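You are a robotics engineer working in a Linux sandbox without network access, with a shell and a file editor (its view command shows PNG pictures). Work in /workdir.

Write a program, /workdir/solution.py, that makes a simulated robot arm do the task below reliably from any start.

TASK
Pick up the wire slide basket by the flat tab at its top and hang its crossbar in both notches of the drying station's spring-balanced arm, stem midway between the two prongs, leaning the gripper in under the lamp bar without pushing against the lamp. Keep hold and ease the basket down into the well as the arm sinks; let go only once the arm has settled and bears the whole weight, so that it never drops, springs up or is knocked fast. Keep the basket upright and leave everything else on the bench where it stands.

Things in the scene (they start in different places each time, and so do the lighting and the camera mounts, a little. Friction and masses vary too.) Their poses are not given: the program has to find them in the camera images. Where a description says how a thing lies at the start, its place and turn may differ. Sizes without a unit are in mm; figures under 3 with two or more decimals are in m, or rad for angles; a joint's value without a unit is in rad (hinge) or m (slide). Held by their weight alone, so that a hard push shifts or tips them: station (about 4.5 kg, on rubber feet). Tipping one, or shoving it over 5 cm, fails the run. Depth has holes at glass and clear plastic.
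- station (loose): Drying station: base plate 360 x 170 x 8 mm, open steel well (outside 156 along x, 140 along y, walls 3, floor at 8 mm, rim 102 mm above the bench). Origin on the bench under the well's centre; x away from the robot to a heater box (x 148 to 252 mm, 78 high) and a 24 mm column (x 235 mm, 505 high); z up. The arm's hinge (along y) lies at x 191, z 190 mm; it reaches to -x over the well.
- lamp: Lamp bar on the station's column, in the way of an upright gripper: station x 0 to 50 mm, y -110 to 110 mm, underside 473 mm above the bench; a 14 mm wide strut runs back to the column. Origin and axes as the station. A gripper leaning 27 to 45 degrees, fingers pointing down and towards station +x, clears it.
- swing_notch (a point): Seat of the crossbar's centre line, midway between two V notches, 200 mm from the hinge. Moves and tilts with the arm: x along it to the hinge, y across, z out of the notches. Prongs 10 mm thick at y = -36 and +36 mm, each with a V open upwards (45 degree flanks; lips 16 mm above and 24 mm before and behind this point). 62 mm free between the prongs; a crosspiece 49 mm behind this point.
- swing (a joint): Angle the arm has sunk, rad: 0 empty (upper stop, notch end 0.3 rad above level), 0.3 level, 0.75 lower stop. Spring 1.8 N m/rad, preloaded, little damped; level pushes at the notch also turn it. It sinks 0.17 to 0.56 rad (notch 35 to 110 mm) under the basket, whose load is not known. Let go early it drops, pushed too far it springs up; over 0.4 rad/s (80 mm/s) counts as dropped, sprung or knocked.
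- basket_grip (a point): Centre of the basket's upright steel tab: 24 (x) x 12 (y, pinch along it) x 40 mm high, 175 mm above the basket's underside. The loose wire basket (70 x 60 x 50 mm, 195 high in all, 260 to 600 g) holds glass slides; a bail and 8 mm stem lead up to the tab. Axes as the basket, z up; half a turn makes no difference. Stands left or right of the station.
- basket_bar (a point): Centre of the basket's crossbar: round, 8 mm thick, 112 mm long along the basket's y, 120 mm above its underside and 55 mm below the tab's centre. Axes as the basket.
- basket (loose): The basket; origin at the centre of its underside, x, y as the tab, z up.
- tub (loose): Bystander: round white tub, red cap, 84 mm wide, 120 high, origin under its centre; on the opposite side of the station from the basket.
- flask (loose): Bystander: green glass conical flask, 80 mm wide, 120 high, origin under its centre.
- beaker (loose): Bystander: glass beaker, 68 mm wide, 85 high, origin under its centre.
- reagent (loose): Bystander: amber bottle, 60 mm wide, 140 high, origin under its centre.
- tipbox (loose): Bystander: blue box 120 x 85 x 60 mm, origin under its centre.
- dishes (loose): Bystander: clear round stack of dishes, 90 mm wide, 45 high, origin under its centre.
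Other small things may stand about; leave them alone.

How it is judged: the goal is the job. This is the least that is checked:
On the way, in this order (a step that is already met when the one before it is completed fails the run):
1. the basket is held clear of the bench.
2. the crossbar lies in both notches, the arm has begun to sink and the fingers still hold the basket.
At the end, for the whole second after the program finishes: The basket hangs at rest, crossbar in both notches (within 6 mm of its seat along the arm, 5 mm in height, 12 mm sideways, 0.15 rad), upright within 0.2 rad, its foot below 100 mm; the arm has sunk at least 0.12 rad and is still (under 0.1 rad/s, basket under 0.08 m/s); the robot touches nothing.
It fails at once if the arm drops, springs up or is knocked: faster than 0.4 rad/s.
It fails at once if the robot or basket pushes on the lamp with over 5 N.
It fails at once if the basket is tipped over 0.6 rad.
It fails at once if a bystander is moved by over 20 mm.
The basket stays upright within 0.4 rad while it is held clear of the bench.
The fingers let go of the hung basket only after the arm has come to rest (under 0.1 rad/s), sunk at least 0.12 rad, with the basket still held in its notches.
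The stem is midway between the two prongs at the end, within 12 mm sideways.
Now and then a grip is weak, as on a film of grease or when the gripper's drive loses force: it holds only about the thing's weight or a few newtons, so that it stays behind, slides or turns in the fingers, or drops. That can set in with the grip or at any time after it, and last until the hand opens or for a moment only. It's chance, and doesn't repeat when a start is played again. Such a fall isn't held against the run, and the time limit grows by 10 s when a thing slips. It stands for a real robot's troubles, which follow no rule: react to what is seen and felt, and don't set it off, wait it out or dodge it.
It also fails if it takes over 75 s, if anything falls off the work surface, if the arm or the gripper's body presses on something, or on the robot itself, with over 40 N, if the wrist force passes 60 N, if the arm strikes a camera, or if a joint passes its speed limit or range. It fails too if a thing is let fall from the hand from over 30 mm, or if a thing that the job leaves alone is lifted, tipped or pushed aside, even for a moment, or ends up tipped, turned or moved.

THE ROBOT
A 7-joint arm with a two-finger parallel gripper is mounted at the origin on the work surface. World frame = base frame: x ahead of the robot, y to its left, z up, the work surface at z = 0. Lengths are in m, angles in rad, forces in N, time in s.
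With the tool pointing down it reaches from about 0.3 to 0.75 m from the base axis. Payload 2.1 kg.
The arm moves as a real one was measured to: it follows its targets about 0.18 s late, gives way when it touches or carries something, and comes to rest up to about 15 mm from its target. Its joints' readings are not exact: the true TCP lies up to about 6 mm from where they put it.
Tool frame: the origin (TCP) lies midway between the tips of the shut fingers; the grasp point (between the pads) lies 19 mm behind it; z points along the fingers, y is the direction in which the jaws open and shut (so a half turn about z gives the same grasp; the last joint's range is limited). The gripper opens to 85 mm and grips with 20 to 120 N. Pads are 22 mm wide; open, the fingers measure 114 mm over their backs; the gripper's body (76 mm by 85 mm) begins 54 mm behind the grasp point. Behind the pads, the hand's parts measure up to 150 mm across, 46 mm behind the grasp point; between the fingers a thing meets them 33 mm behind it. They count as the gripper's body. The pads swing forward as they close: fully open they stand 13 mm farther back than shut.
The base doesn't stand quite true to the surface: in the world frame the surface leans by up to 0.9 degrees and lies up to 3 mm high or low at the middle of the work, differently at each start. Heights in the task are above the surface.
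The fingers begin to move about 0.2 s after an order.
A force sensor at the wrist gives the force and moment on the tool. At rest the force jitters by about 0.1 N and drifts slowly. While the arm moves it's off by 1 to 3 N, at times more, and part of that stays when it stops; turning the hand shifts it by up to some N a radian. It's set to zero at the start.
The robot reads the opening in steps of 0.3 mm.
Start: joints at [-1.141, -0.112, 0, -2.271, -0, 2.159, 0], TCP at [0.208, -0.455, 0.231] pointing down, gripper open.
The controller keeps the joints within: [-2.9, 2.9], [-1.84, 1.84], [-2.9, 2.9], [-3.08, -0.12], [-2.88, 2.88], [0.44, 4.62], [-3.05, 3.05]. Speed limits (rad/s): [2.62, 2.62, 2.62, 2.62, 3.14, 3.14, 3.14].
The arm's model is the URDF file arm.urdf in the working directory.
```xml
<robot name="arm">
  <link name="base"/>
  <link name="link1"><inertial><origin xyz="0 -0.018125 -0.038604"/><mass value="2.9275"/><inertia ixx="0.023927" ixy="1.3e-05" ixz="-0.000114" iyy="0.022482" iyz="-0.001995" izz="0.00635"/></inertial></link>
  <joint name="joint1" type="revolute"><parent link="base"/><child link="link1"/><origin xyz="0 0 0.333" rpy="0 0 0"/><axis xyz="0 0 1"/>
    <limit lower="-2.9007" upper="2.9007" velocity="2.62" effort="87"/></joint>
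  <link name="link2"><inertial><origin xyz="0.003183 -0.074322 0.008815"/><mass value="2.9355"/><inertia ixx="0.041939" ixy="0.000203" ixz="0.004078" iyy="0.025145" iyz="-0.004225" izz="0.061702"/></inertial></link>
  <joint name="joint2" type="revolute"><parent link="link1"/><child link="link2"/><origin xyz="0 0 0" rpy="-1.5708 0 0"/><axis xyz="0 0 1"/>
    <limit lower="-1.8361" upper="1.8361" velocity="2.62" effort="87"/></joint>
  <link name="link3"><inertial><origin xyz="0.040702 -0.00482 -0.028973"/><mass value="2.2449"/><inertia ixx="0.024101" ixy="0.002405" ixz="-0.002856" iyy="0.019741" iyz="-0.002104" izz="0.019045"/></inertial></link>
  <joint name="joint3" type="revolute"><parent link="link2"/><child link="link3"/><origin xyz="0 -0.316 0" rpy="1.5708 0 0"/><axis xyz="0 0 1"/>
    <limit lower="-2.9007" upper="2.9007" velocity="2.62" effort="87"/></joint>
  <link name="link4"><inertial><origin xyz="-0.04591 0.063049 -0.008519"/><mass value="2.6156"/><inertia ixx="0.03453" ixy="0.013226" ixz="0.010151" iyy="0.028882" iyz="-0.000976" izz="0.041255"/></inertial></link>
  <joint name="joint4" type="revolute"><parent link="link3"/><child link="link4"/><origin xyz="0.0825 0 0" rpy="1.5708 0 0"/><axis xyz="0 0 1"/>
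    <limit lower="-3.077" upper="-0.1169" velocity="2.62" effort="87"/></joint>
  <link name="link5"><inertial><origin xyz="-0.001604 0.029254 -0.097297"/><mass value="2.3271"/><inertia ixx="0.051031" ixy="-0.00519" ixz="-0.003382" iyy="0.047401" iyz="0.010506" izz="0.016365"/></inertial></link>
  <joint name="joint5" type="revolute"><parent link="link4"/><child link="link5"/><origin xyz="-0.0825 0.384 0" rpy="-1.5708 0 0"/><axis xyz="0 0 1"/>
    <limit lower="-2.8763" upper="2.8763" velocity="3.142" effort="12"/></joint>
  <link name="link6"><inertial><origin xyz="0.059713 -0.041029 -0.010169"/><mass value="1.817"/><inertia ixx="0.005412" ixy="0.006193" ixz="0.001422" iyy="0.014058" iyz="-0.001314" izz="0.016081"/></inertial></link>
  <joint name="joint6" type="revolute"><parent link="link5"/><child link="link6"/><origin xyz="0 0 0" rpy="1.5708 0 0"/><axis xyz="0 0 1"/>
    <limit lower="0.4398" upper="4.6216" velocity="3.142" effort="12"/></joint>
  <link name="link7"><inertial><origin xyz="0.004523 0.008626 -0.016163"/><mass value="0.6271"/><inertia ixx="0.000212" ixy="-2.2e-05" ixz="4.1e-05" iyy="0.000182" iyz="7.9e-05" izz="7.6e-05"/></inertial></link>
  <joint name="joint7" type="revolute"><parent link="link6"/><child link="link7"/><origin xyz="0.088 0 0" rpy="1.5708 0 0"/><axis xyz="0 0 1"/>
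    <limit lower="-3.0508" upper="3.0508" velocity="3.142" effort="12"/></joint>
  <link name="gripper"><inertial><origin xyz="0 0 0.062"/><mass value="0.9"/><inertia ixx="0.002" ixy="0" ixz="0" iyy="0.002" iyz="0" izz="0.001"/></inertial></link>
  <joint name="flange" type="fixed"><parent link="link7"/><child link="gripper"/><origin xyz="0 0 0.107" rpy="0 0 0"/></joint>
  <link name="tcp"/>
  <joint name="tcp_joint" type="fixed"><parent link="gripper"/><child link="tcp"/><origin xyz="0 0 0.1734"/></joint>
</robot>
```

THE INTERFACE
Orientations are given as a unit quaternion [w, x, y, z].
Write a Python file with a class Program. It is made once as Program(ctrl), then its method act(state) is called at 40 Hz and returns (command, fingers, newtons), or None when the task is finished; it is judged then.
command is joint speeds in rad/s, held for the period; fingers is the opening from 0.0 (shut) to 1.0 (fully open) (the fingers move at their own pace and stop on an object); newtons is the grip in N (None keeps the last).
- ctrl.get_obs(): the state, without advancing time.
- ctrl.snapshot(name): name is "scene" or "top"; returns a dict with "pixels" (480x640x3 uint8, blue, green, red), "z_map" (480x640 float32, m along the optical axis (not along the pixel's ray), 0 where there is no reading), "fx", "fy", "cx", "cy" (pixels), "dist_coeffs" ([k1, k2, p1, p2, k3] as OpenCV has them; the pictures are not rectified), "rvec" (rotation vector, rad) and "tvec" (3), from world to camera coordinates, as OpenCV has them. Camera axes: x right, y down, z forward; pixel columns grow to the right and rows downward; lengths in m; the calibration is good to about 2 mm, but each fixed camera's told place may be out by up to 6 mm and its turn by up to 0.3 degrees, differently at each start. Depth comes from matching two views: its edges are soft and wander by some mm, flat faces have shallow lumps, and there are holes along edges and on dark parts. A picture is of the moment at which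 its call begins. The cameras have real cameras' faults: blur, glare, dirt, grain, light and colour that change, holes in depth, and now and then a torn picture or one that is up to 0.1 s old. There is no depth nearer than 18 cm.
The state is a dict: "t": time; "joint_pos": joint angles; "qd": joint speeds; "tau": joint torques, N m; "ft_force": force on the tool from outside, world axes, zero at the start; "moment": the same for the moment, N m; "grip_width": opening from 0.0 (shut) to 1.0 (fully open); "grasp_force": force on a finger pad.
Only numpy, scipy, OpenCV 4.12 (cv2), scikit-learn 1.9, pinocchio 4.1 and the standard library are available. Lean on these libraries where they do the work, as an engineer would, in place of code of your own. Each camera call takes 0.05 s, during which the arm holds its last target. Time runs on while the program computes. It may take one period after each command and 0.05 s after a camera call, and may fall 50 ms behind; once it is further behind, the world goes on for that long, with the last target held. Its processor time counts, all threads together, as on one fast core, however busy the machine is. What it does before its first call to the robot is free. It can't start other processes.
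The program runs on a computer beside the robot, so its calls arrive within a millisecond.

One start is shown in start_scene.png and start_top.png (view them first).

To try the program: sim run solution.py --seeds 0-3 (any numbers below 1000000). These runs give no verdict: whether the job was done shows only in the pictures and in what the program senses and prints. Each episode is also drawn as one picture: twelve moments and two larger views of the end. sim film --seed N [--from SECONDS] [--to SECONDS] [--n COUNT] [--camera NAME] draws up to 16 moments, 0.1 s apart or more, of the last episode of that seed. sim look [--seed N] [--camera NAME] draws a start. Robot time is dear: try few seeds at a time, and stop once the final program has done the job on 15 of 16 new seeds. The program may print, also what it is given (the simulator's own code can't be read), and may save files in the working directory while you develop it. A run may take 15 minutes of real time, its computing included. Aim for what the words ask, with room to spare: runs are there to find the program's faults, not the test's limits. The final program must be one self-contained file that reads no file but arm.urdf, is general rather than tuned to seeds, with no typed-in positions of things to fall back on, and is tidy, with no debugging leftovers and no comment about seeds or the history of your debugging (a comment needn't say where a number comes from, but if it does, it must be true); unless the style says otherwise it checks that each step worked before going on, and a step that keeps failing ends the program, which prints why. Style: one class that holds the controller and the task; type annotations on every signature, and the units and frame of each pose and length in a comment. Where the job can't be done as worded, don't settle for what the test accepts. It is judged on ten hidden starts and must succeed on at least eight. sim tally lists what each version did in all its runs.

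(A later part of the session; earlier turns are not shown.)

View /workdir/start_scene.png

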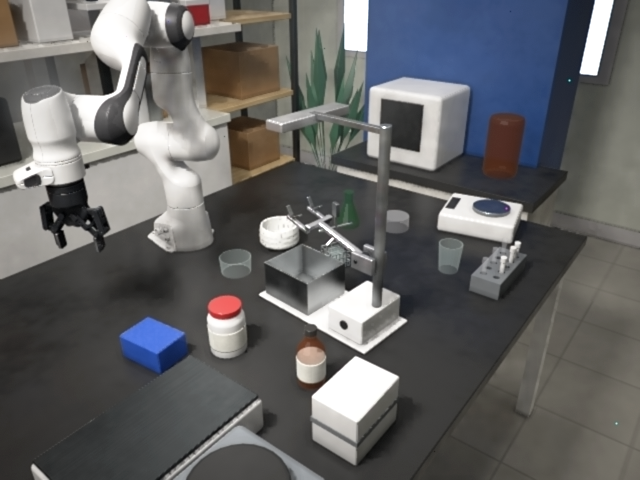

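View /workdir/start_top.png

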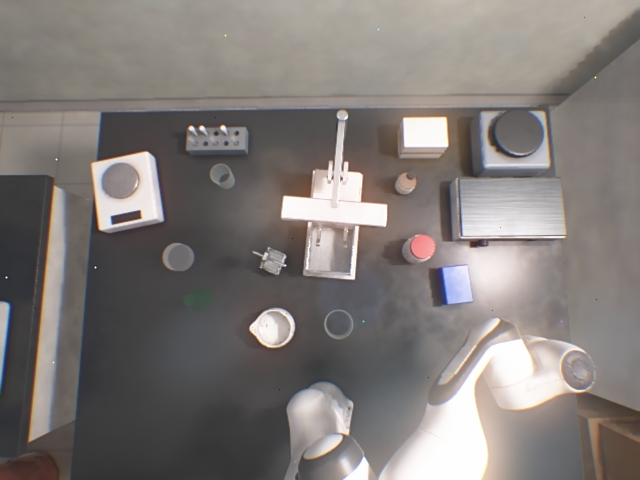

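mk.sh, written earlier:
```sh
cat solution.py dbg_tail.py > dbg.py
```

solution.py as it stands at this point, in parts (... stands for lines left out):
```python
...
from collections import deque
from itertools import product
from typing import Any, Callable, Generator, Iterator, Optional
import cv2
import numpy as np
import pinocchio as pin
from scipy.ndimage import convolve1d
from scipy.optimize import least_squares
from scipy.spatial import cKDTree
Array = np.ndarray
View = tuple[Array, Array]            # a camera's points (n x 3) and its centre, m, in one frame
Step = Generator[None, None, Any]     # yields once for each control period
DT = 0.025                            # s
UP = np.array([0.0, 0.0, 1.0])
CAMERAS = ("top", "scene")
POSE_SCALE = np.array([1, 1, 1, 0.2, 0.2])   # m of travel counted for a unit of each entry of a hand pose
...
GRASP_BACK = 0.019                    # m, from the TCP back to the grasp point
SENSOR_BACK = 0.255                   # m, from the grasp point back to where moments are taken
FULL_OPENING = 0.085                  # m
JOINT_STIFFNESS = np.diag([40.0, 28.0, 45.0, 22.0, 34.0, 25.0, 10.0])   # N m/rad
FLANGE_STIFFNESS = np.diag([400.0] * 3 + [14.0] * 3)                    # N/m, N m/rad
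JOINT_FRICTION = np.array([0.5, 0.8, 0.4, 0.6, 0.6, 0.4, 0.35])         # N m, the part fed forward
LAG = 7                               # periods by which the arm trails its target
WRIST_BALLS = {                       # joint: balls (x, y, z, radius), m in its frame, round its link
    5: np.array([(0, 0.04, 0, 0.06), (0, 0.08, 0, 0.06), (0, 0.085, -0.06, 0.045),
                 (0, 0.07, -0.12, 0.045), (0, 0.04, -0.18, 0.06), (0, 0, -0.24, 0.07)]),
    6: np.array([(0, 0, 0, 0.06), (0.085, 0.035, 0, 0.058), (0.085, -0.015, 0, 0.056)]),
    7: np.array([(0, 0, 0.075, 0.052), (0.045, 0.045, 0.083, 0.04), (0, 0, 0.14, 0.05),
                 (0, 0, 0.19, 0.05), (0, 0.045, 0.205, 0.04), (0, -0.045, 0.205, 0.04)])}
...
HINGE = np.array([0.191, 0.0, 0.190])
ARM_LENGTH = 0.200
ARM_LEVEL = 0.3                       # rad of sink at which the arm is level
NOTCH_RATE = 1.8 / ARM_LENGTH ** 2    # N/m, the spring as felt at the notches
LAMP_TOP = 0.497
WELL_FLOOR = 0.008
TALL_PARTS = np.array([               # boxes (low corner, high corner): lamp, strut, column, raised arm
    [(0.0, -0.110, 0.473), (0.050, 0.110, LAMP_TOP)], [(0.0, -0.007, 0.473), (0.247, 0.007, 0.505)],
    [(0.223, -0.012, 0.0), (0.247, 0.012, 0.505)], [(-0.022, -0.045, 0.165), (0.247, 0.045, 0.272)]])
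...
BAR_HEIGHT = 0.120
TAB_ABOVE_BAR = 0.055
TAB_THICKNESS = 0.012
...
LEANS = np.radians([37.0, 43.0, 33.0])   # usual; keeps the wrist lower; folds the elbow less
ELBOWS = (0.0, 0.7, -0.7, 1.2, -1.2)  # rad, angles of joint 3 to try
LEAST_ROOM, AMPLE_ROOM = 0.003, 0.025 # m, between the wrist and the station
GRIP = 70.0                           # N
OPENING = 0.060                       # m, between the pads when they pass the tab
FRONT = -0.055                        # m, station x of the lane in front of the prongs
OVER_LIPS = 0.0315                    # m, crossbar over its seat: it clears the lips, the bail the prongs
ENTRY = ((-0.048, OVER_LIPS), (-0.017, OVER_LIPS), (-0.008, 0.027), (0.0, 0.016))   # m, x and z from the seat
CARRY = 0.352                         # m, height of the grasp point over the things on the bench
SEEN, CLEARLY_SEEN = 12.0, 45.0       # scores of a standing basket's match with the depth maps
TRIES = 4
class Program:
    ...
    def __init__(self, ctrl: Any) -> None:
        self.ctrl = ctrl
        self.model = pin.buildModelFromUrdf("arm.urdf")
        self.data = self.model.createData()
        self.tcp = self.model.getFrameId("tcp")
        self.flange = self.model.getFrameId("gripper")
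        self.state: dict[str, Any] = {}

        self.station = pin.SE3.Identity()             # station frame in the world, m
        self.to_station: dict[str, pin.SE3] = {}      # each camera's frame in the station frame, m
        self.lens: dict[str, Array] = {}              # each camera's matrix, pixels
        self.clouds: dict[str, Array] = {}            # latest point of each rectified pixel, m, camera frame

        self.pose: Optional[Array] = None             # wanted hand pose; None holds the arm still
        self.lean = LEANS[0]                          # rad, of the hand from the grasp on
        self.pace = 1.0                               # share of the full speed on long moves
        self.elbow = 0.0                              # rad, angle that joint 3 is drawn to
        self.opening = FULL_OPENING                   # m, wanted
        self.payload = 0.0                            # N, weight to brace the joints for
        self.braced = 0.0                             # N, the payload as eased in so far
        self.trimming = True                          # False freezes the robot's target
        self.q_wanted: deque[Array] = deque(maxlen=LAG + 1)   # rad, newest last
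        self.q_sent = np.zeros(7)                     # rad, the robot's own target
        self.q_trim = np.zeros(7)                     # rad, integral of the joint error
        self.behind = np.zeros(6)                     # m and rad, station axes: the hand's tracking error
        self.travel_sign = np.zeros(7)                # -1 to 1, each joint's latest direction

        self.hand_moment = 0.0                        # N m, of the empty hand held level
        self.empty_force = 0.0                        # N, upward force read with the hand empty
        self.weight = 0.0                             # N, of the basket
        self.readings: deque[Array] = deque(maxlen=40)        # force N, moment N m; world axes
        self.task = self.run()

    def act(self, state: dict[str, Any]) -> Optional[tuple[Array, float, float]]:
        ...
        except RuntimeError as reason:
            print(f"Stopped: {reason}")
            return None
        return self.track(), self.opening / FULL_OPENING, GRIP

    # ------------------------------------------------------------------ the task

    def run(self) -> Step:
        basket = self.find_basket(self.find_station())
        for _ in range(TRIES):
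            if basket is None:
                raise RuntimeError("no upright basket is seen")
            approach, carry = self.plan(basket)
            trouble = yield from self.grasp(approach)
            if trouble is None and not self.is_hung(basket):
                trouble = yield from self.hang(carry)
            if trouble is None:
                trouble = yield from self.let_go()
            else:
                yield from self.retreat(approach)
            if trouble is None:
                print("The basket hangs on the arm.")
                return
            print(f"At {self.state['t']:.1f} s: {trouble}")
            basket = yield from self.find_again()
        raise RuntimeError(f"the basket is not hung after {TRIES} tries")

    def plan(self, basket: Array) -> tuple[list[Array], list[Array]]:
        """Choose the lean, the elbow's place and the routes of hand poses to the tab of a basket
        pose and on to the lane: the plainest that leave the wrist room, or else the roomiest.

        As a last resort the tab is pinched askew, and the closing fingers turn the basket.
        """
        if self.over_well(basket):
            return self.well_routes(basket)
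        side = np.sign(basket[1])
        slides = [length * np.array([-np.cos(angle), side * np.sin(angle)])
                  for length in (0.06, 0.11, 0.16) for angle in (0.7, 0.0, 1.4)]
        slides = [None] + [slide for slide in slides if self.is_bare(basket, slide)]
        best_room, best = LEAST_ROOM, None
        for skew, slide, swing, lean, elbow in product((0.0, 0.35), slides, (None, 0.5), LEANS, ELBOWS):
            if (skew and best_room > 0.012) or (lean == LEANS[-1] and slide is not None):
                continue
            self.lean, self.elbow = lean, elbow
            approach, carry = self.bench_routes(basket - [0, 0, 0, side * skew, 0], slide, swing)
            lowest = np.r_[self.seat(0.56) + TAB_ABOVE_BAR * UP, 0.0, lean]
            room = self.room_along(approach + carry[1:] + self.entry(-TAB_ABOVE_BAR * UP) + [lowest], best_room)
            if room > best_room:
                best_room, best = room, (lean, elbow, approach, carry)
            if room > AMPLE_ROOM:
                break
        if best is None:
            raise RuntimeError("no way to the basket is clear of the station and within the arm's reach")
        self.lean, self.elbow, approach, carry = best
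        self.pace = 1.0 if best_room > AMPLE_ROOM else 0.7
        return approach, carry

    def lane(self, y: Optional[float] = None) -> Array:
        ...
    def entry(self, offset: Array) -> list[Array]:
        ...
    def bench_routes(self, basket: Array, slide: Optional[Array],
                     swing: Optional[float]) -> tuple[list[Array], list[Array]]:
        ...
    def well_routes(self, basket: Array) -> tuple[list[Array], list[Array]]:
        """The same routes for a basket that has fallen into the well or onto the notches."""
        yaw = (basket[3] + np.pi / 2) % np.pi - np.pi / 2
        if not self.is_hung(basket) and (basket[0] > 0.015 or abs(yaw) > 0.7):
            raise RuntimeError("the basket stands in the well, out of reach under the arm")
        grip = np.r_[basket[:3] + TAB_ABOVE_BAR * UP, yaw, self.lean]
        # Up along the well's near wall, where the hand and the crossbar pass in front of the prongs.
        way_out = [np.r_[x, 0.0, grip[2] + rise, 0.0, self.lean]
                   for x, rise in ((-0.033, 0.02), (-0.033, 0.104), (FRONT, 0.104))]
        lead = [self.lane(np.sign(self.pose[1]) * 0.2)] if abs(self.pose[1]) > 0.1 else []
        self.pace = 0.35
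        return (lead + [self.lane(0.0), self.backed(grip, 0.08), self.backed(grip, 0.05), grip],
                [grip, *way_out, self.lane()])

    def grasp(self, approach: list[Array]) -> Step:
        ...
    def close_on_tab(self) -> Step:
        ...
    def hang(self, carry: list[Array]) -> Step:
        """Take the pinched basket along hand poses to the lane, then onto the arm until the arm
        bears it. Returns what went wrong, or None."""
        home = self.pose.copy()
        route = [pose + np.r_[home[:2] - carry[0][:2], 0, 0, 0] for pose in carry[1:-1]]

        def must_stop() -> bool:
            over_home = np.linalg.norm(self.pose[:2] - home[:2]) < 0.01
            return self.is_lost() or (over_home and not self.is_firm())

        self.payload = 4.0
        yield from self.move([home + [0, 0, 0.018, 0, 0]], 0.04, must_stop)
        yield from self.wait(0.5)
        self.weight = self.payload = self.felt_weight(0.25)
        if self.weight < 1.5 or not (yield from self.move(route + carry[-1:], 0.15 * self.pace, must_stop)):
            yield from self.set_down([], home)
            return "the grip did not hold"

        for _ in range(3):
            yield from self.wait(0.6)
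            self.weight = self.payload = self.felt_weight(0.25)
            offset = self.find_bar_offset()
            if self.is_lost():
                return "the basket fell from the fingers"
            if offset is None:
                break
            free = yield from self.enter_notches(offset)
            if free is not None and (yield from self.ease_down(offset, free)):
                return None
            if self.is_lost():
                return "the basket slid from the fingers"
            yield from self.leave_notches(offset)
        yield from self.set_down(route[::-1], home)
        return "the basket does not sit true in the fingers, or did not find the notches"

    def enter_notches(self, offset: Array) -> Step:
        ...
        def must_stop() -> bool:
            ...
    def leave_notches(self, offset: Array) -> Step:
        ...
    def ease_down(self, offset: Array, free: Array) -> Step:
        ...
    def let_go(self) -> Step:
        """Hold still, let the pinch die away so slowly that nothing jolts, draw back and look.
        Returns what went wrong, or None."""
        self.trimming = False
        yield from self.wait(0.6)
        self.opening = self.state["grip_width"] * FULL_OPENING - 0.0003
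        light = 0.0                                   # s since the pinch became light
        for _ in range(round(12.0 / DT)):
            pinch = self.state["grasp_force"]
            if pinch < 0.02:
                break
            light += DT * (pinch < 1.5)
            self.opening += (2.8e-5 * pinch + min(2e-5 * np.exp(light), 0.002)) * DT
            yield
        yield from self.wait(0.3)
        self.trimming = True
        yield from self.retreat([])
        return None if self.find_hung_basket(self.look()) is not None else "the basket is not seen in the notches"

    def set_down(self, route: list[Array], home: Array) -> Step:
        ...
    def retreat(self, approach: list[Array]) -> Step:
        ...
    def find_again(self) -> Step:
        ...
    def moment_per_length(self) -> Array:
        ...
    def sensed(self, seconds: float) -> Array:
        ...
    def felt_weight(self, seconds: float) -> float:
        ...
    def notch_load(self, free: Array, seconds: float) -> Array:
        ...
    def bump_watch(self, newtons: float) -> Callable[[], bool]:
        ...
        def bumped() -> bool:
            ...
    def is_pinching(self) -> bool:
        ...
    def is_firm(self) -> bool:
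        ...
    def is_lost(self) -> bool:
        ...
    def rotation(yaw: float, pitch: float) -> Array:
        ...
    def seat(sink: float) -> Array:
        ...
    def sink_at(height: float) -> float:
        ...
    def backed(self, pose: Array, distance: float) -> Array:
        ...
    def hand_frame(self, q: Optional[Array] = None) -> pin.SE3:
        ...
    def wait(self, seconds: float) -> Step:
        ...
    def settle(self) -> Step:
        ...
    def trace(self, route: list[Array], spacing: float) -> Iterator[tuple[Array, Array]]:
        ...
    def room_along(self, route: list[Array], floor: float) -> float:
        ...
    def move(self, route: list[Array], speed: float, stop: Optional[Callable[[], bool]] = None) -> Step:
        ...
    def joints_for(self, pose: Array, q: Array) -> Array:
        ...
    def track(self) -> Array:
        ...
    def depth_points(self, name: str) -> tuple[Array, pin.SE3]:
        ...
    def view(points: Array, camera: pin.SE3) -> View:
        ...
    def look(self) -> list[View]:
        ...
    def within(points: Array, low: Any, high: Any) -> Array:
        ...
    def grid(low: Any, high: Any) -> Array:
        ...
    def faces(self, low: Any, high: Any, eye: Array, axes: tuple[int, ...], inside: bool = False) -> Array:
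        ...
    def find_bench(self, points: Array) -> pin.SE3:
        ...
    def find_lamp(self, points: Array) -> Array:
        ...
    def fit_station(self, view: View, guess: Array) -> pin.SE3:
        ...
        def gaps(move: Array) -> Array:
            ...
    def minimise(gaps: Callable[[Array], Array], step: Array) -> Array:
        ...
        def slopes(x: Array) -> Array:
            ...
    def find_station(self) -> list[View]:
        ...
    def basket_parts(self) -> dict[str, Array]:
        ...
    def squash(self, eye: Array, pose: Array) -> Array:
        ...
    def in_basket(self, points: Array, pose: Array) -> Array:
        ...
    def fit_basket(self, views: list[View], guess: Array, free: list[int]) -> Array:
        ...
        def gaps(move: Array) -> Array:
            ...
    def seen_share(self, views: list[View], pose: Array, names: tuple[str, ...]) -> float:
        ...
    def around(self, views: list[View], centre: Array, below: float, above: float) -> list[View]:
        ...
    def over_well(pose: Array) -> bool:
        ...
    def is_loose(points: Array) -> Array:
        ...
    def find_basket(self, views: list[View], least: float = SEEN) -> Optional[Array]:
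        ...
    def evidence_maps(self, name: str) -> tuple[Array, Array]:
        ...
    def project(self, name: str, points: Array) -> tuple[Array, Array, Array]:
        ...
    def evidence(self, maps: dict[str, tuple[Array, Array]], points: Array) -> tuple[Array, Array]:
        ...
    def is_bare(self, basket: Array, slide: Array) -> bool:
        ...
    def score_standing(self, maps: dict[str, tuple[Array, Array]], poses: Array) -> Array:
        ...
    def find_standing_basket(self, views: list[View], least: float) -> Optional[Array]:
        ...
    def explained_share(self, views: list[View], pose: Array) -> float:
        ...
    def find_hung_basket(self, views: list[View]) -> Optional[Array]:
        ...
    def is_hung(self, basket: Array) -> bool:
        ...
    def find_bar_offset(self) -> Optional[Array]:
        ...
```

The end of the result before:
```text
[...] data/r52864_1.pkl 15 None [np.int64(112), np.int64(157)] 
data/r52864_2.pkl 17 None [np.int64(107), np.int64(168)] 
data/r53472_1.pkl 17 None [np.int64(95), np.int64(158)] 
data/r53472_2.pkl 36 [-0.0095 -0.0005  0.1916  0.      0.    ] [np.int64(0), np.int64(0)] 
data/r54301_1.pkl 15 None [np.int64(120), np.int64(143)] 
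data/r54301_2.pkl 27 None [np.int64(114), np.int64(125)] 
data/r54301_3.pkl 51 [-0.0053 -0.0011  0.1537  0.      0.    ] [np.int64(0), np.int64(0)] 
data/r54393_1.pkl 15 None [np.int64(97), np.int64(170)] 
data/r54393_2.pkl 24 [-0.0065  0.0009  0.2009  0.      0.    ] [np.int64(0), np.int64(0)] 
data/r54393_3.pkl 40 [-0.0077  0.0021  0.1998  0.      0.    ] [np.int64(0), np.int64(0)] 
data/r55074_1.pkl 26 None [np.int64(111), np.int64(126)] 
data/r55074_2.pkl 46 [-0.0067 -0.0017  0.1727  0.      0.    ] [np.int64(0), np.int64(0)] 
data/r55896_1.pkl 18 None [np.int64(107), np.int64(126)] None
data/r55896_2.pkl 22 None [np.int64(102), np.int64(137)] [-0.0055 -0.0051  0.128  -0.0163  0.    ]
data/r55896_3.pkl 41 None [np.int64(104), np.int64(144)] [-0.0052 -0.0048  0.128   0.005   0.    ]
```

```bash
cd /workdir; python - <<'E'
s=open('solution.py').read()
def rep(a,b):
    global s
    assert s.count(a)==1,a
    s=s.replace(a,b)
rep('''        if not self.is_hung(basket) and (basket[0] > 0.015 or abs(yaw) > 0.7):
            raise RuntimeError("the basket stands in the well, out of reach under the arm")
''','''        if not self.is_hung(basket):
            if basket[0] > 0.015 or abs(yaw) > 0.7:
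                raise RuntimeError("the basket stands in the well, out of reach under the arm")
            self.lean = LEANS[1]
''')
rep("self.backed(grip, 0.08)","self.backed(grip, 0.1)")
open('solution.py','w').write(s)
E
sh mk.sh; tail -n 14 inj.py > inj_tail.py; head -1 inj_tail.py; (cat dbg.py; sed -n '/^_D=Program/,$p' inj.py) > inj2.py; mv inj2.py inj.py; sim run inj.py --seeds 2 | grep -v "hung None"; sed -n '1,76p;455,960p' solution.py
```

```text
class Program(_D):
seed 2: ran (66.22 s, 1.84 s of it while the program computed)
  peaks (forces smoothed over 0.04 s; joint_speed as a share of its limit): {'wrist_N': 6.03, 'joint_speed': 0.33}
  printed:
    basket [-0.0006 -0.2384  0.12    0.0589  0.    ]
    plan lean 37 elbow 0.0 pace 1.0 [0.    0.    0.115 0.    0.   ] skew 0.00
    name r55898 [0.559  0.0667 0.0013] [ 0.0138 -0.0018 -0.2044]
    t 19.8 offset [-0.0023  0.0049 -0.055 ] fit [-0.0556  0.0055  0.2815  0.      0.0012] W 5.33 F [-0.0716  0.1812 -5.3302] hm 1.411
    inject 20.8417 [-0.0466 -0.004   0.3356  0.      0.6458]
    entered False maxdev 0.899 jolt 0.706 [-0.0512 -0.001   0.0303]
    At 23.9 s: the basket slid from the fingers
    basket [-0.0104 -0.0098  0.128  -0.167   0.    ]
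    plan lean 43 elbow 0.0 pace 0.35 [-0.0226  0.0098  0.104   0.167   0.    ] skew 0.00
    t 40.3 offset [ 0.0051  0.0042 -0.0516] fit [-0.0502  0.0041  0.2849  0.      0.0058] W 5.68 F [-0.1624  0.1335 -5.5064] hm 1.376
    entered True maxdev 0.066 jolt 0.036 [-0.0502  0.004   0.0358]
    t 51.7 eased True sink 0.491 off [-0.0018 -0.0003  0.    ] yaw -0.008 W 5.59
    t 61.6 residual [-0.4344 -0.7457  0.2434 -0.0256  0.0612 -0.1598]
    hung [-0.0038 -0.0008  0.1558  0.      0.    ] (0.47159938979945015, array([ 0.0023, -0.0008,  0.    ]))
    The basket hangs on the arm.
    room 0.049 at 6.2 q4min -2.82
seed 2 drawn, picture: /workdir/pics/film_67_2.png
1 run
"""Hang a wire slide basket on the spring-balanced arm of a drying station.

Units are m, rad, N and s. Frames:
  world    the robot's base frame.
  station  origin on the bench under the well's centre, x towards the column, z square to the bench.
  basket   origin at the centre of its underside, y along the crossbar, z up.
A hand pose is [x, y, z, yaw, lean]: the grasp point in the station frame, the heading towards
which the fingers lean, and their angle from the vertical.
A basket pose is [x, y, z, yaw, pitch]: the crossbar's centre in the station frame, the turn about
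z, and the tilt about the crossbar.
"""
from collections import deque
from itertools import product
from typing import Any, Callable, Generator, Iterator, Optional

import cv2
import numpy as np
import pinocchio as pin
from scipy.ndimage import convolve1d
from scipy.optimize import least_squares
from scipy.spatial import cKDTree

Array = np.ndarray
View = tuple[Array, Array]            # a camera's points (n x 3) and its centre, m, in one frame
Step = Generator[None, None, Any]     # yields once for each control period

DT = 0.025                            # s
UP = np.array([0.0, 0.0, 1.0])
CAMERAS = ("top", "scene")
POSE_SCALE = np.array([1, 1, 1, 0.2, 0.2])   # m of travel counted for a unit of each entry of a hand pose

# Robot.
GRASP_BACK = 0.019                    # m, from the TCP back to the grasp point
SENSOR_BACK = 0.255                   # m, from the grasp point back to where moments are taken
FULL_OPENING = 0.085                  # m
JOINT_STIFFNESS = np.diag([40.0, 28.0, 45.0, 22.0, 34.0, 25.0, 10.0])   # N m/rad
FLANGE_STIFFNESS = np.diag([400.0] * 3 + [14.0] * 3)                    # N/m, N m/rad
JOINT_FRICTION = np.array([0.5, 0.8, 0.4, 0.6, 0.6, 0.4, 0.35])         # N m, the part fed forward
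LAG = 7                               # periods by which the arm trails its target
WRIST_BALLS = {                       # joint: balls (x, y, z, radius), m in its frame, round its link
    5: np.array([(0, 0.04, 0, 0.06), (0, 0.08, 0, 0.06), (0, 0.085, -0.06, 0.045),
                 (0, 0.07, -0.12, 0.045), (0, 0.04, -0.18, 0.06), (0, 0, -0.24, 0.07)]),
    6: np.array([(0, 0, 0, 0.06), (0.085, 0.035, 0, 0.058), (0.085, -0.015, 0, 0.056)]),
    7: np.array([(0, 0, 0.075, 0.052), (0.045, 0.045, 0.083, 0.04), (0, 0, 0.14, 0.05),
                 (0, 0, 0.19, 0.05), (0, 0.045, 0.205, 0.04), (0, -0.045, 0.205, 0.04)])}

# Station, m in the station frame.
HINGE = np.array([0.191, 0.0, 0.190])
ARM_LENGTH = 0.200
ARM_LEVEL = 0.3                       # rad of sink at which the arm is level
NOTCH_RATE = 1.8 / ARM_LENGTH ** 2    # N/m, the spring as felt at the notches
LAMP_TOP = 0.497
WELL_FLOOR = 0.008
TALL_PARTS = np.array([               # boxes (low corner, high corner): lamp, strut, column, raised arm
    [(0.0, -0.110, 0.473), (0.050, 0.110, LAMP_TOP)], [(0.0, -0.007, 0.473), (0.247, 0.007, 0.505)],
    [(0.223, -0.012, 0.0), (0.247, 0.012, 0.505)], [(-0.022, -0.045, 0.165), (0.247, 0.045, 0.272)]])

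# Basket, m in the basket frame.
BAR_HEIGHT = 0.120
TAB_ABOVE_BAR = 0.055
TAB_THICKNESS = 0.012

# Task.
LEANS = np.radians([37.0, 43.0, 33.0])   # usual; keeps the wrist lower; folds the elbow less
ELBOWS = (0.0, 0.7, -0.7, 1.2, -1.2)  # rad, angles of joint 3 to try
LEAST_ROOM, AMPLE_ROOM = 0.003, 0.025 # m, between the wrist and the station
GRIP = 70.0                           # N
OPENING = 0.060                       # m, between the pads when they pass the tab
FRONT = -0.055                        # m, station x of the lane in front of the prongs
OVER_LIPS = 0.0315                    # m, crossbar over its seat: it clears the lips, the bail the prongs
ENTRY = ((-0.048, OVER_LIPS), (-0.017, OVER_LIPS), (-0.008, 0.027), (0.0, 0.016))   # m, x and z from the seat
CARRY = 0.352                         # m, height of the grasp point over the things on the bench
SEEN, CLEARLY_SEEN = 12.0, 45.0       # scores of a standing basket's match with the depth maps
TRIES = 4


        trust = np.array([1 / 0.25, 1 / 0.25, 1 / 0.02])      # 1/N, 1/N, 1/(N m)
        rows = np.array([[1.0, 0.0], [0.0, 1.0], [-below, -ahead]]) * trust[:, None]
        planar = np.linalg.lstsq(rows, trust * [force[0], force[2], moment[1]], rcond=None)[0]
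        return np.r_[planar, moment[2] - ahead * force[1]]

    def bump_watch(self, newtons: float) -> Callable[[], bool]:
        """A test for a push at the fingertips of more than about `newtons` beyond the present."""
        free = self.sensed(0.2)

        def bumped() -> bool:
            force, moment = np.linalg.norm((self.sensed(0.1) - free).reshape(2, 3), axis=1)
            return force > newtons + 3.0 or moment > newtons * SENSOR_BACK
        return bumped

    def is_pinching(self) -> bool:
        return abs(self.state["grip_width"] * FULL_OPENING - TAB_THICKNESS) < 0.003

    def is_firm(self) -> bool:
        return self.is_pinching() and self.state["grasp_force"] > 0.8 * GRIP

    def is_lost(self) -> bool:
        return not self.is_pinching() and self.felt_weight(0.15) < 1.0

    # ------------------------------------------------------------------ motion

    @staticmethod
    def rotation(yaw: float, pitch: float) -> Array:
        return pin.rpy.rpyToMatrix(0.0, float(pitch), float(yaw))

    @staticmethod
    def seat(sink: float) -> Array:
        """The crossbar's seat, m in the station frame, with the arm sunk by `sink` rad."""
        return HINGE + ARM_LENGTH * np.array([-np.cos(ARM_LEVEL - sink), 0.0, np.sin(ARM_LEVEL - sink)])

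    @staticmethod
    def sink_at(height: float) -> float:
        """The arm's sink, rad, that puts the seat at `height` m above the bench."""
        return max(ARM_LEVEL - float(np.arcsin(np.clip((height - HINGE[2]) / ARM_LENGTH, -1, 1))), 0.0)

    def backed(self, pose: Array, distance: float) -> Array:
        """The hand pose `distance` m back along the fingers."""
        return pose + np.r_[distance * self.rotation(pose[3], -pose[4])[:, 2], 0.0, 0.0]

    def hand_frame(self, q: Optional[Array] = None) -> pin.SE3:
        """Tool frame moved to the grasp point, m in the world, at joint angles `q` or as measured."""
        pin.framesForwardKinematics(self.model, self.data, np.asarray(self.state["joint_pos"] if q is None else q))
        return self.data.oMf[self.tcp] * pin.SE3(np.eye(3), -GRASP_BACK * UP)

    def wait(self, seconds: float) -> Step:
        for _ in range(round(seconds / DT)):
            yield

    def settle(self) -> Step:
        """Wait, up to 1.5 s, for the hand to reach its pose and come to rest."""
        yield from self.wait(0.5)
        for _ in range(round(1.0 / DT)):
            if np.linalg.norm(self.station.actInv(self.hand_frame().translation) - self.pose[:3]) < 0.0015:
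                break
            yield

    def trace(self, route: list[Array], spacing: float) -> Iterator[tuple[Array, Array]]:
        """Hand poses about `spacing` m apart, from the present one along a route, with their joint angles."""
        start, q = self.pose, self.q_wanted[-1]
        yield start, q
        for goal in route:
            count = int(np.linalg.norm((goal - start) * POSE_SCALE) / spacing) + 1
            for pose in np.linspace(start, goal, count + 1)[1:]:
                q = self.joints_for(pose, q)
                yield pose, q
            start = goal

    def room_along(self, route: list[Array], floor: float) -> float:
        """Least gap, m, between the wrist and the station along a route of hand poses; 0 if it is
        under `floor` m or the arm cannot follow the route."""
        room, before = np.inf, self.q_wanted[-1]
        for pose, q in self.trace(route, 0.012):
            miss = np.linalg.norm(self.station.actInv(self.hand_frame(q).translation) - pose[:3])
            boxes = TALL_PARTS[:-1] if self.over_well(pose) else TALL_PARTS   # the arm is the goal there
            for joint, balls in WRIST_BALLS.items():
                link = self.station.actInv(self.data.oMi[joint])
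                centres = (balls[:, :3] @ link.rotation.T + link.translation)[:, None]
                gaps = np.linalg.norm(centres - np.clip(centres, boxes[:, 0], boxes[:, 1]), axis=2)
                room = min(room, (gaps - balls[:, 3:]).min())
            if room < floor or miss > 0.003 or np.abs(q - before).max() > 0.3 or abs(q[2]) > 1.7:
                return 0.0
            before = q
        return room

    def move(self, route: list[Array], speed: float, stop: Optional[Callable[[], bool]] = None) -> Step:
        """Pass through hand poses at `speed` m/s, or slower where a joint would race, rounding the
        corners. False if `stop` came true."""
        knots, joints = map(np.array, zip(*self.trace(route, 0.008)))
        times = np.r_[0.0, np.cumsum(np.maximum(np.linalg.norm(np.diff(knots, axis=0) * POSE_SCALE, axis=1) / speed,
                                                np.abs(np.diff(joints, axis=0)).max(axis=1) / 0.9) + 1e-6)]
        window = np.hanning(29)
        margin = len(window) // 2 * DT
        ticks = np.arange(-margin, times[-1] + margin + DT, DT)
        path = np.column_stack([np.interp(ticks, times, column) for column in knots.T])
        for pose in convolve1d(path, window / window.sum(), axis=0, mode="nearest"):
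            if stop is not None and stop():
                return False
            self.pose = pose
            yield
        return True

    def joints_for(self, pose: Array, q: Array) -> Array:
        """Joint angles near `q` for a hand pose; spare freedom keeps the elbow and wrist unwound."""
        turn = self.rotation(pose[3], -pose[4]) @ np.diag([1.0, -1.0, -1.0])
        goal = self.station * pin.SE3(turn, pose[:3] + GRASP_BACK * turn[:, 2])
        for first in (True, False, False):
            jacobian = pin.computeFrameJacobian(self.model, self.data, q, self.tcp, pin.LOCAL_WORLD_ALIGNED)
            now = pin.updateFramePlacement(self.model, self.data, self.tcp)
            error = np.r_[goal.translation - now.translation, pin.log3(goal.rotation @ now.rotation.T)]
            inverse = jacobian.T @ np.linalg.inv(jacobian @ jacobian.T + 1e-4 * np.eye(6))
            step = inverse @ error
            if first:
                unwind = np.array([0, 0, 2.5 * (self.elbow - q[2]), 0, -0.3 * q[4], 0, 0]) * min(np.abs(step).max(), 0.1)
                step += unwind - inverse @ jacobian @ unwind
            q = q + step
        return np.clip(q, self.model.lowerPositionLimit + 0.03, self.model.upperPositionLimit - 0.03)

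    def track(self) -> Array:
        """Joint speeds, rad/s, that keep the soft arm on its pose against friction and payload."""
        if self.pose is None or not self.trimming:
            return np.zeros(7)
        q = self.joints_for(self.pose, self.q_wanted[-1])
        self.travel_sign = np.clip(self.travel_sign + (q - self.q_wanted[-1]) / 0.002, -1.0, 1.0)
        self.q_wanted.append(q)

        flange, tcp = (pin.computeFrameJacobian(self.model, self.data, q, frame, pin.LOCAL_WORLD_ALIGNED).copy()
                       for frame in (self.flange, self.tcp))
        stiffness = JOINT_STIFFNESS + flange.T @ FLANGE_STIFFNESS @ flange
        self.braced += (self.payload - self.braced) * DT / 0.4
        brace = np.linalg.solve(stiffness, JOINT_FRICTION * self.travel_sign + self.braced * tcp[2])
        error = self.q_wanted[0] - self.state["joint_pos"]
        self.behind = ((tcp @ error).reshape(2, 3) @ self.station.rotation).ravel()
        self.q_trim = np.clip(self.q_trim + 2.6 * DT * np.clip(error, -0.01, 0.01), -0.06, 0.06)
        target = np.clip(q + brace + self.q_trim + 0.35 * error,
                         self.model.lowerPositionLimit + 0.01, self.model.upperPositionLimit - 0.01)
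        speeds = np.clip((target - self.q_sent) / DT, -1.8, 1.8)
        self.q_sent = self.q_sent + speeds * DT
        return speeds

    # ------------------------------------------------------------------ sight

    def depth_points(self, name: str) -> tuple[Array, pin.SE3]:
        """Points (m, camera frame) from the median of three depth maps, and the camera's told
        frame in the world."""
        shots = [self.ctrl.snapshot(name) for _ in range(3)]
        shot = shots[0]
        lens = self.lens[name] = np.array([[shot["fx"], 0, shot["cx"]], [0, shot["fy"], shot["cy"]], [0, 0, 1.0]])
        maps = cv2.initUndistortRectifyMap(lens, np.asarray(shot["dist_coeffs"]), None, lens,
                                           shot["z_map"].shape[::-1], cv2.CV_32FC1)
        depth = cv2.remap(np.sort([s["z_map"] for s in shots], axis=0)[1], *maps, cv2.INTER_NEAREST)
        rows, columns = np.indices(depth.shape)
        self.clouds[name] = np.dstack([(columns - shot["cx"]) / shot["fx"] * depth,
                                       (rows - shot["cy"]) / shot["fy"] * depth, depth])
        told = pin.SE3(pin.exp3(np.ravel(shot["rvec"])), np.ravel(shot["tvec"])).inverse()
        return self.clouds[name][depth > 0], told

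    @staticmethod
    def view(points: Array, camera: pin.SE3) -> View:
        """Camera-frame points, m, in the frame in which the camera stands at `camera`."""
        return points @ camera.rotation.T + camera.translation, camera.translation.copy()

    def look(self) -> list[View]:
        """Both cameras' views in the station frame."""
        return [self.view(self.depth_points(name)[0], self.to_station[name]) for name in CAMERAS]

    @staticmethod
    def within(points: Array, low: Any, high: Any) -> Array:
        """The points inside a box with corners `low` and `high`, m, all in one frame."""
< truncated lines 271-343 >
...      def slopes(x: Array) -> Array:
            return np.column_stack([gaps(x + d) - gaps(x - d) for d in np.diag(step / 2)]) / step
        return least_squares(gaps, np.zeros(len(step)), slopes, loss="cauchy", f_scale=0.0025,
                             x_scale=step * 3, xtol=1e-3, ftol=1e-5, max_nfev=25).x

    def find_station(self) -> list[View]:
        """Place the station in the world and each camera in the station frame; return their views.

        Each camera is placed by its own sight of the bench and the station, so the error in its
        told pose drops out of all that is later measured from the station.
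        """
        views, frames, guess = [], [], None
        for name in CAMERAS:
            points, told = self.depth_points(name)
            bench = self.find_bench(self.view(points, told)[0])
            level = self.view(points, bench.inverse() * told)
            guess = self.find_lamp(level[0]) if guess is None else guess
            frames.append(bench * self.fit_station(level, guess))
            self.to_station[name] = frames[-1].inverse() * told
            views.append(self.view(points, self.to_station[name]))
        self.station = pin.SE3.Interpolate(frames[0], frames[1], 0.4)
        # The base stands truer to the bench than the cameras' told heights do.
        middle = self.station.actInv(np.array([0.5, 0.0, 0.0]))[2]
        self.station.translation = self.station.translation + 0.8 * middle * UP
        hand = self.station.inverse() * self.hand_frame()
        self.pose = np.r_[hand.translation, np.arctan2(hand.rotation[1, 0], hand.rotation[0, 0]), 0.0]
        return views

    def basket_parts(self) -> dict[str, Array]:
        """Points on the basket, m, in its axes and from the crossbar's centre."""
        gable = np.array([[0, y, 0.09 - 0.7 * abs(y)] for y in np.linspace(-0.029, 0.029, 37)])
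        walls = [self.grid([x, -0.03, 0], [x, 0.03, 0.05]) for x in (-0.035, 0.035)]
        walls += [self.grid([-0.035, y, 0], [0.035, y, 0.05]) for y in (-0.03, 0.03)]
        posts = [self.grid([0, y, 0.05], [0, y, 0.07]) for y in (-0.029, 0.029)]
        parts = {"tab": self.grid([-0.010, -0.004, 0.157], [0.010, 0.004, 0.193]),
                 "bar": self.grid([0, -0.054, BAR_HEIGHT], [0, 0.054, BAR_HEIGHT]),
                 "stem": self.grid([0, 0, 0.09], [0, 0, 0.155]),
                 "body": np.vstack([gable, *walls, *posts])}
        return {name: points - BAR_HEIGHT * UP for name, points in parts.items()}

    def squash(self, eye: Array, pose: Array) -> Array:
        """A map, in basket axes, that shrinks lengths along the line of sight from `eye` (m,
        station frame): depth on thin parts is smeared along that line but true across it."""
        ray = (pose[:3] - eye) @ self.rotation(pose[3], pose[4])
        return np.eye(3) - 0.75 * np.outer(ray, ray) / (ray @ ray)

    def in_basket(self, points: Array, pose: Array) -> Array:
        """Station-frame points, m, in the axes of a basket pose and from its crossbar's centre."""
        return (points - pose[:3]) @ self.rotation(pose[3], pose[4])

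    def fit_basket(self, views: list[View], guess: Array, free: list[int]) -> Array:
        """The basket pose near `guess` that best explains the views; only entries `free` change."""
        shape = np.vstack(list(self.basket_parts().values()))
        sights = []
        for points, eye in views:
            squash = self.squash(eye, guess)
            tree = cKDTree(shape @ squash)
            near = tree.query(self.in_basket(points, guess) @ squash, distance_upper_bound=0.014)[0]
            sights.append((points[np.isfinite(near)], squash, tree))
        if sum(len(points) for points, _, _ in sights) < 30:
            return guess
        spread = np.eye(5)[free]

        def gaps(move: Array) -> Array:
            return np.concatenate([tree.query(self.in_basket(points, guess + move @ spread) @ squash)[0]
                                   for points, squash, tree in sights])
        return guess + self.minimise(gaps, np.array([0.001, 0.001, 0.001, 0.025, 0.012])[free]) @ spread

    def seen_share(self, views: list[View], pose: Array, names: tuple[str, ...]) -> float:
        """The share that is seen of the least seen of the named parts, at a basket pose."""
        parts = self.basket_parts()
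        seen = {name: np.zeros(len(parts[name]), dtype=bool) for name in names}
        for points, eye in views:
            squash = self.squash(eye, pose)
            tree = cKDTree(self.in_basket(points, pose) @ squash)
            for name in names:
                seen[name] |= tree.query(parts[name] @ squash)[0] < 0.0045
        return min(flags.mean() for flags in seen.values())

    def around(self, views: list[View], centre: Array, below: float, above: float) -> list[View]:
        """The views cut to a box round a crossbar's centre; lengths m, station frame."""
        low = np.r_[centre[:2] - 0.075, max(centre[2] - below, 0.016)]
        return [(self.within(points, low, centre + [0.075, 0.075, above]), eye) for points, eye in views]

    @staticmethod
    def over_well(pose: Array) -> bool:
        """Whether a hand or basket pose lies within the well's outline."""
        return bool((np.abs(pose[:2]) < 0.07).all())

    @staticmethod
    def is_loose(points: Array) -> Array:
        """Which points, m in the station frame, belong neither to the bench nor to the station."""
        x, y, z = np.moveaxis(points, -1, 0)
        in_well = (np.abs(x) < 0.066) & (np.abs(y) < 0.06) & (z < 0.215) & (z > 0.025)
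        return in_well | ((z > 0.014) & (z < 0.215) & ((np.abs(y) > 0.09) | (x < -0.095)))

    def find_basket(self, views: list[View], least: float = SEEN) -> Optional[Array]:
        """The pose of the basket, hung or standing with a score of at least `least`, if it is seen."""
        basket = self.find_hung_basket(views)
        return self.find_standing_basket(views, least) if basket is None else basket

    def evidence_maps(self, name: str) -> tuple[Array, Array]:
        """Depth maps, m, of the latest look: to the nearest loose thing, and of the space seen empty."""
        cloud, camera = self.clouds[name], self.to_station[name]
        depth = cloud[..., 2].astype(np.float32)
        loose = self.is_loose(cloud @ camera.rotation.T + camera.translation) & (depth > 0)
        block = np.ones((3, 3), np.uint8)
        return cv2.erode(np.where(loose, depth, np.float32(9.0)), block), cv2.erode(depth, block)

    def project(self, name: str, points: Array) -> tuple[Array, Array, Array]:
        """Column, row and depth (m) in a camera's rectified picture of points, m in the station frame."""
        camera = self.to_station[name]
        u, v, depth = np.moveaxis((points - camera.translation) @ (camera.rotation @ self.lens[name].T), -1, 0)
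        rows, columns = self.clouds[name].shape[:2]
        return (np.rint(u / depth).astype(int).clip(0, columns - 1),
                np.rint(v / depth).astype(int).clip(0, rows - 1), depth)

    def evidence(self, maps: dict[str, tuple[Array, Array]], points: Array) -> tuple[Array, Array]:
        """For points, m in the station frame: how many cameras see a loose thing there, and how
        many see right through. A hidden point counts for neither."""
        found, missed = np.zeros((2, *points.shape[:-1]))
        for name, (thing, empty) in maps.items():
            column, row, depth = self.project(name, points)
            found += np.abs(thing[row, column] - depth - 0.006) < 0.024
            missed += empty[row, column] > depth + 0.045
        return found, missed

    def is_bare(self, basket: Array, slide: Array) -> bool:
        """Whether the top camera shows bare bench where a basket pose would sweep if it slid by
        `slide` m along station x and y. Holes in the depth count as glass."""
        camera, cloud = self.to_station["top"], self.clouds["top"]
        cells = self.grid([-0.22, -0.22, 0.0], [0.22, 0.22, 0.0]) + np.r_[basket[:2], 0.0]
        along = np.clip((cells[:, :2] - basket[:2]) @ slide / (slide @ slide), 0.0, 1.0)
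        swept = np.linalg.norm(cells[:, :2] - basket[:2] - along[:, None] * slide, axis=1) < 0.058
        cells = cells[swept & (np.abs(cells[:, 1]) > 0.095)]
        # Leave out what the basket itself and the lamp hide, with the holes along their edges.
        rays = (camera.translation - cells) / camera.translation[2]
        hidden = (np.abs((cells + LAMP_TOP * rays)[:, :2] - [0.025, 0.0]) < [0.04, 0.135]).all(axis=1)
        for height, half in ((0.0, (0.048, 0.043)), (0.05, (0.048, 0.043)), (BAR_HEIGHT, (0.014, 0.068)),
                             (0.16, (0.024, 0.02)), (0.195, (0.024, 0.02))):
            hidden |= (np.abs(self.in_basket(cells + height * rays, basket)[:, :2]) < half).all(axis=1)
        column, row, depth = self.project("top", cells[~hidden])
        return np.count_nonzero(np.abs(cloud[row, column, 2] - depth) > 0.015) < 40

    def score_standing(self, maps: dict[str, tuple[Array, Array]], poses: Array) -> Array:
        """How well a standing basket at each of the poses (n x 5) agrees with the depth maps."""
        parts = self.basket_parts()
        air = np.array([(x, y, z) for x in (-0.03, 0.03) for y in (-0.025, 0.0, 0.025) for z in (-0.02, 0.02, 0.055)])
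        groups = (parts["tab"][::67], parts["bar"][::3], parts["stem"][::4], parts["body"][::97], air)
        for_found = np.repeat([0.8, 1.0, 0.8, 0.35, -1.0], [len(group) for group in groups])
        for_missed = np.repeat([-2.0, -1.5, -1.5, -0.35, 0.0], [len(group) for group in groups])
        x, y, z = np.vstack(groups).T
        cos, sin = np.cos(poses[:, 3:4]), np.sin(poses[:, 3:4])
        points = np.stack(np.broadcast_arrays(cos * x - sin * y, sin * x + cos * y, z), axis=-1) + poses[:, None, :3]
        found, missed = self.evidence(maps, points)
        return found @ for_found + missed @ for_missed

    def find_standing_basket(self, views: list[View], least: float) -> Optional[Array]:
        """The pose of a standing basket, which the lamp and the column may largely hide."""
        maps = {name: self.evidence_maps(name) for name in CAMERAS}
        places = np.mgrid[-0.33:0.3:0.006, -0.56:0.56:0.006, 0:1].reshape(3, -1).T
        reach = np.linalg.norm(self.view(places, self.station)[0], axis=1)
        places = places[(reach > 0.3) & (reach < 0.85)]
        places[:, 2] = BAR_HEIGHT + WELL_FLOOR * (np.abs(places[:, :2]) < 0.07).all(axis=1)
        # Keep the places where nothing shows the stem or tab missing and something stands close by.
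        missed = self.evidence(maps, places[:, None] + np.outer([0.0, 0.02, 0.045, 0.06, 0.07], UP))[1]
        places = places[missed.sum(axis=1) <= 1]
        loose = [(points[self.is_loose(points)], eye) for points, eye in views]
        tall = np.vstack([points[points[:, 2] > 0.085] for points, _ in loose])
        places = places[cKDTree(tall[:, :2]).query(places[:, :2], distance_upper_bound=0.06)[0] < 0.06]
        poses = np.array([(*place, yaw, 0.0) for place in places
                          for yaw in np.arange(-8, 8) * np.pi / 16]).reshape(-1, 5)
        rough = self.score_standing(maps, poses)
        nudges = np.mgrid[-0.01:0.01:11j, -0.01:0.01:11j, 0:1, -0.3:0.3:13j, 0:1].reshape(5, -1).T
        while (rough > 0.7 * least).any():
            best = poses[rough.argmax()]
            rough[np.linalg.norm(poses[:, :2] - best[:2], axis=1) < 0.04] = -np.inf
            scores = self.score_standing(maps, best + nudges)
            pose = best + np.average(nudges, axis=0, weights=np.exp((scores - scores.max()) / 1.5))
            if scores.max() < least or self.explained_share(loose, pose) < 0.7:
                continue
            if scores.max() < CLEARLY_SEEN:           # too few points to fit to: the outline is the better guide
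                return pose
            return self.fit_basket(self.around(loose, pose[:3], 0.12, 0.085), pose, [0, 1, 3])
        return None

    def explained_share(self, views: list[View], pose: Array) -> float:
        """The share of the points round the upper part of a basket pose that lie on the basket."""
        shape = np.vstack(list(self.basket_parts().values()))
        gaps = []
        for points, eye in self.around(views, pose[:3], 0.05, 0.09):
            points = points[np.linalg.norm(points[:, :2] - pose[:2], axis=1) < 0.055]
            squash = self.squash(eye, pose)
            gaps.extend(cKDTree(shape @ squash).query(self.in_basket(points, pose) @ squash)[0])
        return np.count_nonzero(np.array(gaps) < 0.009) / (len(gaps) + 1)

    def find_hung_basket(self, views: list[View]) -> Optional[Array]:
        """The pose of the basket if it hangs in the notches."""
        local = self.around(views, self.seat(0.35), 0.07, 0.13)
        poses = [np.r_[self.seat(sink), 0.0, 0.0] for sink in np.arange(0.12, 0.66, 0.02)]
        shares = np.array([self.seen_share(local, pose, ("tab", "bar", "stem")) for pose in poses])
        if shares.max() < 0.6:
            return None
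        pose = poses[int(np.median(np.flatnonzero(shares > shares.max() - 0.05)))]
        # The arm hides the crossbar's place; the tab stands clear of it.
        tab = [(points[points[:, 2] > pose[2] + 0.03], eye) for points, eye in self.around(views, pose[:3], 0.0, 0.09)]
        pose = self.fit_basket(tab, pose, [0, 1, 2])
        # A basket that stands in the well looks much the same, but leaves the prongs up above it.
        above = np.vstack([self.within(points, [0.01, -0.05, max(pose[2] + 0.04, 0.225)], [0.06, 0.05, 0.275])
                           for points, _ in views])
        return pose if self.is_hung(pose) and np.count_nonzero(np.abs(above[:, 1]) > 0.02) < 25 else None

    def is_hung(self, basket: Array) -> bool:
        """Whether a basket pose has the crossbar in the notches of the sunken arm."""
        sink = self.sink_at(basket[2])
        return 0.1 < sink < 0.6 and np.linalg.norm(basket[:3] - self.seat(sink)) < 0.012

    def find_bar_offset(self) -> Optional[Array]:
        """From the grasp point to the held crossbar's centre, m in the station frame, as seen with
        the basket in front of the prongs. None if it has slid or turned too far in the fingers."""
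        hand = self.station.actInv(self.hand_frame().translation)
        guess = np.r_[hand - TAB_ABOVE_BAR * UP, 0.0, 0.0]
        views = []
        for points, eye in self.around(self.look(), guess[:3], 0.16, 0.02):
            prongs = (points[:, 0] > -0.034) & (points[:, 2] > 0.222) & (points[:, 2] < 0.285)
            views.append((points[~prongs], eye))
        pose = self.fit_basket(views, guess, [0, 1, 2, 4])
        pose = self.fit_basket(views, pose, [0, 1, 2, 4])
        true = np.abs(pose - guess)[:3].max() < 0.018 and abs(pose[4]) < 0.1
        return pose[:3] - hand if true and self.seen_share(views, pose, ("bar",)) > 0.5 else None
```

```bash
cd /workdir; python - <<'E'
s=open('solution.py').read()
def rep(a,b):
    global s
    assert s.count(a)==1,a
    s=s.replace(a,b)
rep('''    def run(self) -> Step:
        basket = self.find_basket(self.find_station())
''','''    def run(self) -> Step:
        """The whole job. Raises RuntimeError with the reason if it has to be given up."""
        basket = self.survey()
''')
rep('''                raise RuntimeError("no upright basket is seen")
''','''                raise RuntimeError("the basket is no longer seen upright; it may have fallen over")
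''')
rep("    def plan(self",'''    def survey(self) -> Array:
        """Place the station and return the basket's pose, taking fresh pictures if either fails."""
        reason = ""
        for _ in range(TRIES):
            try:
                basket = self.find_basket(self.find_station())
            except RuntimeError as error:
                reason = str(error)
                continue
            if basket is not None:
                return basket
            reason = "no upright basket is seen"
        raise RuntimeError(reason)

    def plan(self''')
rep("lowerPositionLimit + 0.03, self.model.upperPositionLimit - 0.03","lowerPositionLimit + 0.07, self.model.upperPositionLimit - 0.07")
rep("lowerPositionLimit + 0.01, self.model.upperPositionLimit - 0.01","lowerPositionLimit + 0.02, self.model.upperPositionLimit - 0.02")
rep("true = np.abs(pose - guess)[:3].max() < 0.018","true = np.abs(pose - guess)[:3].max() < 0.021")
rep("-0.56:0.56:0.006","-0.6:0.6:0.006")
rep('''        self.pose: Optional[Array] = None             # wanted hand pose; None holds the arm still''','''        self.pose = np.zeros(5)                       # wanted hand pose, set once the station is found''')
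rep("if self.pose is None or not self.trimming:","if self.frozen:")
rep("self.trimming = True                          # False freezes the robot's target","self.frozen = False                           # whether the robot's target is held as it is")
rep("self.trimming = False","self.frozen = True");rep("self.trimming = True","self.frozen = False")
rep('''                unwind = np.array([0, 0, 2.5 * (self.elbow - q[2]), 0, -0.3 * q[4], 0, 0]) * min(np.abs(step).max(), 0.1)
                step += unwind - inverse @ jacobian @ unwind''','''                unwind = np.array([0, 0, 2.5 * (self.elbow - q[2]), 0, -0.3 * q[4], 0, 0])
                step += (unwind - inverse @ jacobian @ unwind) * min(np.abs(step).max(), 0.1)''')
rep("spare freedom keeps the elbow and wrist unwound.","the spare freedom draws the elbow to its place.")
rep("LEAST_ROOM, AMPLE_ROOM = 0.003, 0.025 # m, between the wrist and the station","LEAST_ROOM = 0.003                    # m between wrist and station under which no route is taken\nAMPLE_ROOM = 0.025                    # m at which no better route is sought")
rep('''    def is_pinching(self) -> bool:
''','''    def is_pinching(self) -> bool:
        """Whether the pads stand a tab's thickness apart."""
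''')
rep('''    def is_firm(self) -> bool:
''','''    def is_firm(self) -> bool:
        """Whether the tab is pinched with about the force that was ordered."""
''')
rep('''    def is_lost(self) -> bool:
''','''    def is_lost(self) -> bool:
        """Whether both the tab and the weight have gone from the hand."""
''')
rep('''pitch: float) -> Array:
''','''pitch: float) -> Array:
        """The matrix of a turn by `yaw` rad about z and then `pitch` rad about the turned y."""
''')
rep("hand_moment = 0.0                        # N m, of the empty hand held level","hand_moment = 0.0                        # N m, of the empty hand's weight if it were held level")
rep("        home = self.pose.copy()\n","        home = self.pose.copy()                       # hand pose at which the tab was pinched\n")
rep("        self.payload = 4.0\n","        self.payload = 4.0                            # N, a middling load until it is felt\n")
open('solution.py','w').write(s)
E
awk 'length>120' solution.py; export OMP_NUM_THREADS=1 OPENBLAS_NUM_THREADS=1; python pl3.py 0 > l0.txt & python pl3.py 1 > l1.txt &  python pl3.py 2 > l2.txt; wait; cat l0.txt l1.txt l2.txt | grep -E "FAIL|array|room 0.00" | cut -c1-150
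```

```text
(array([33., 37., 43.]), array([ 1, 81,  8]))
    [ 0.5    0.014 -0.068] [ 0.168 -0.184  0.155] room 0.008 t 2.70 elbow 0.0 [-0.16  0.    0.04  0.    0.  ] 43 maxstep 0.05 skew 0.35 entry 0.008
(array([37., 43.]), array([84,  6]))
(array([33., 37., 43.]), array([ 1, 86,  3]))
```

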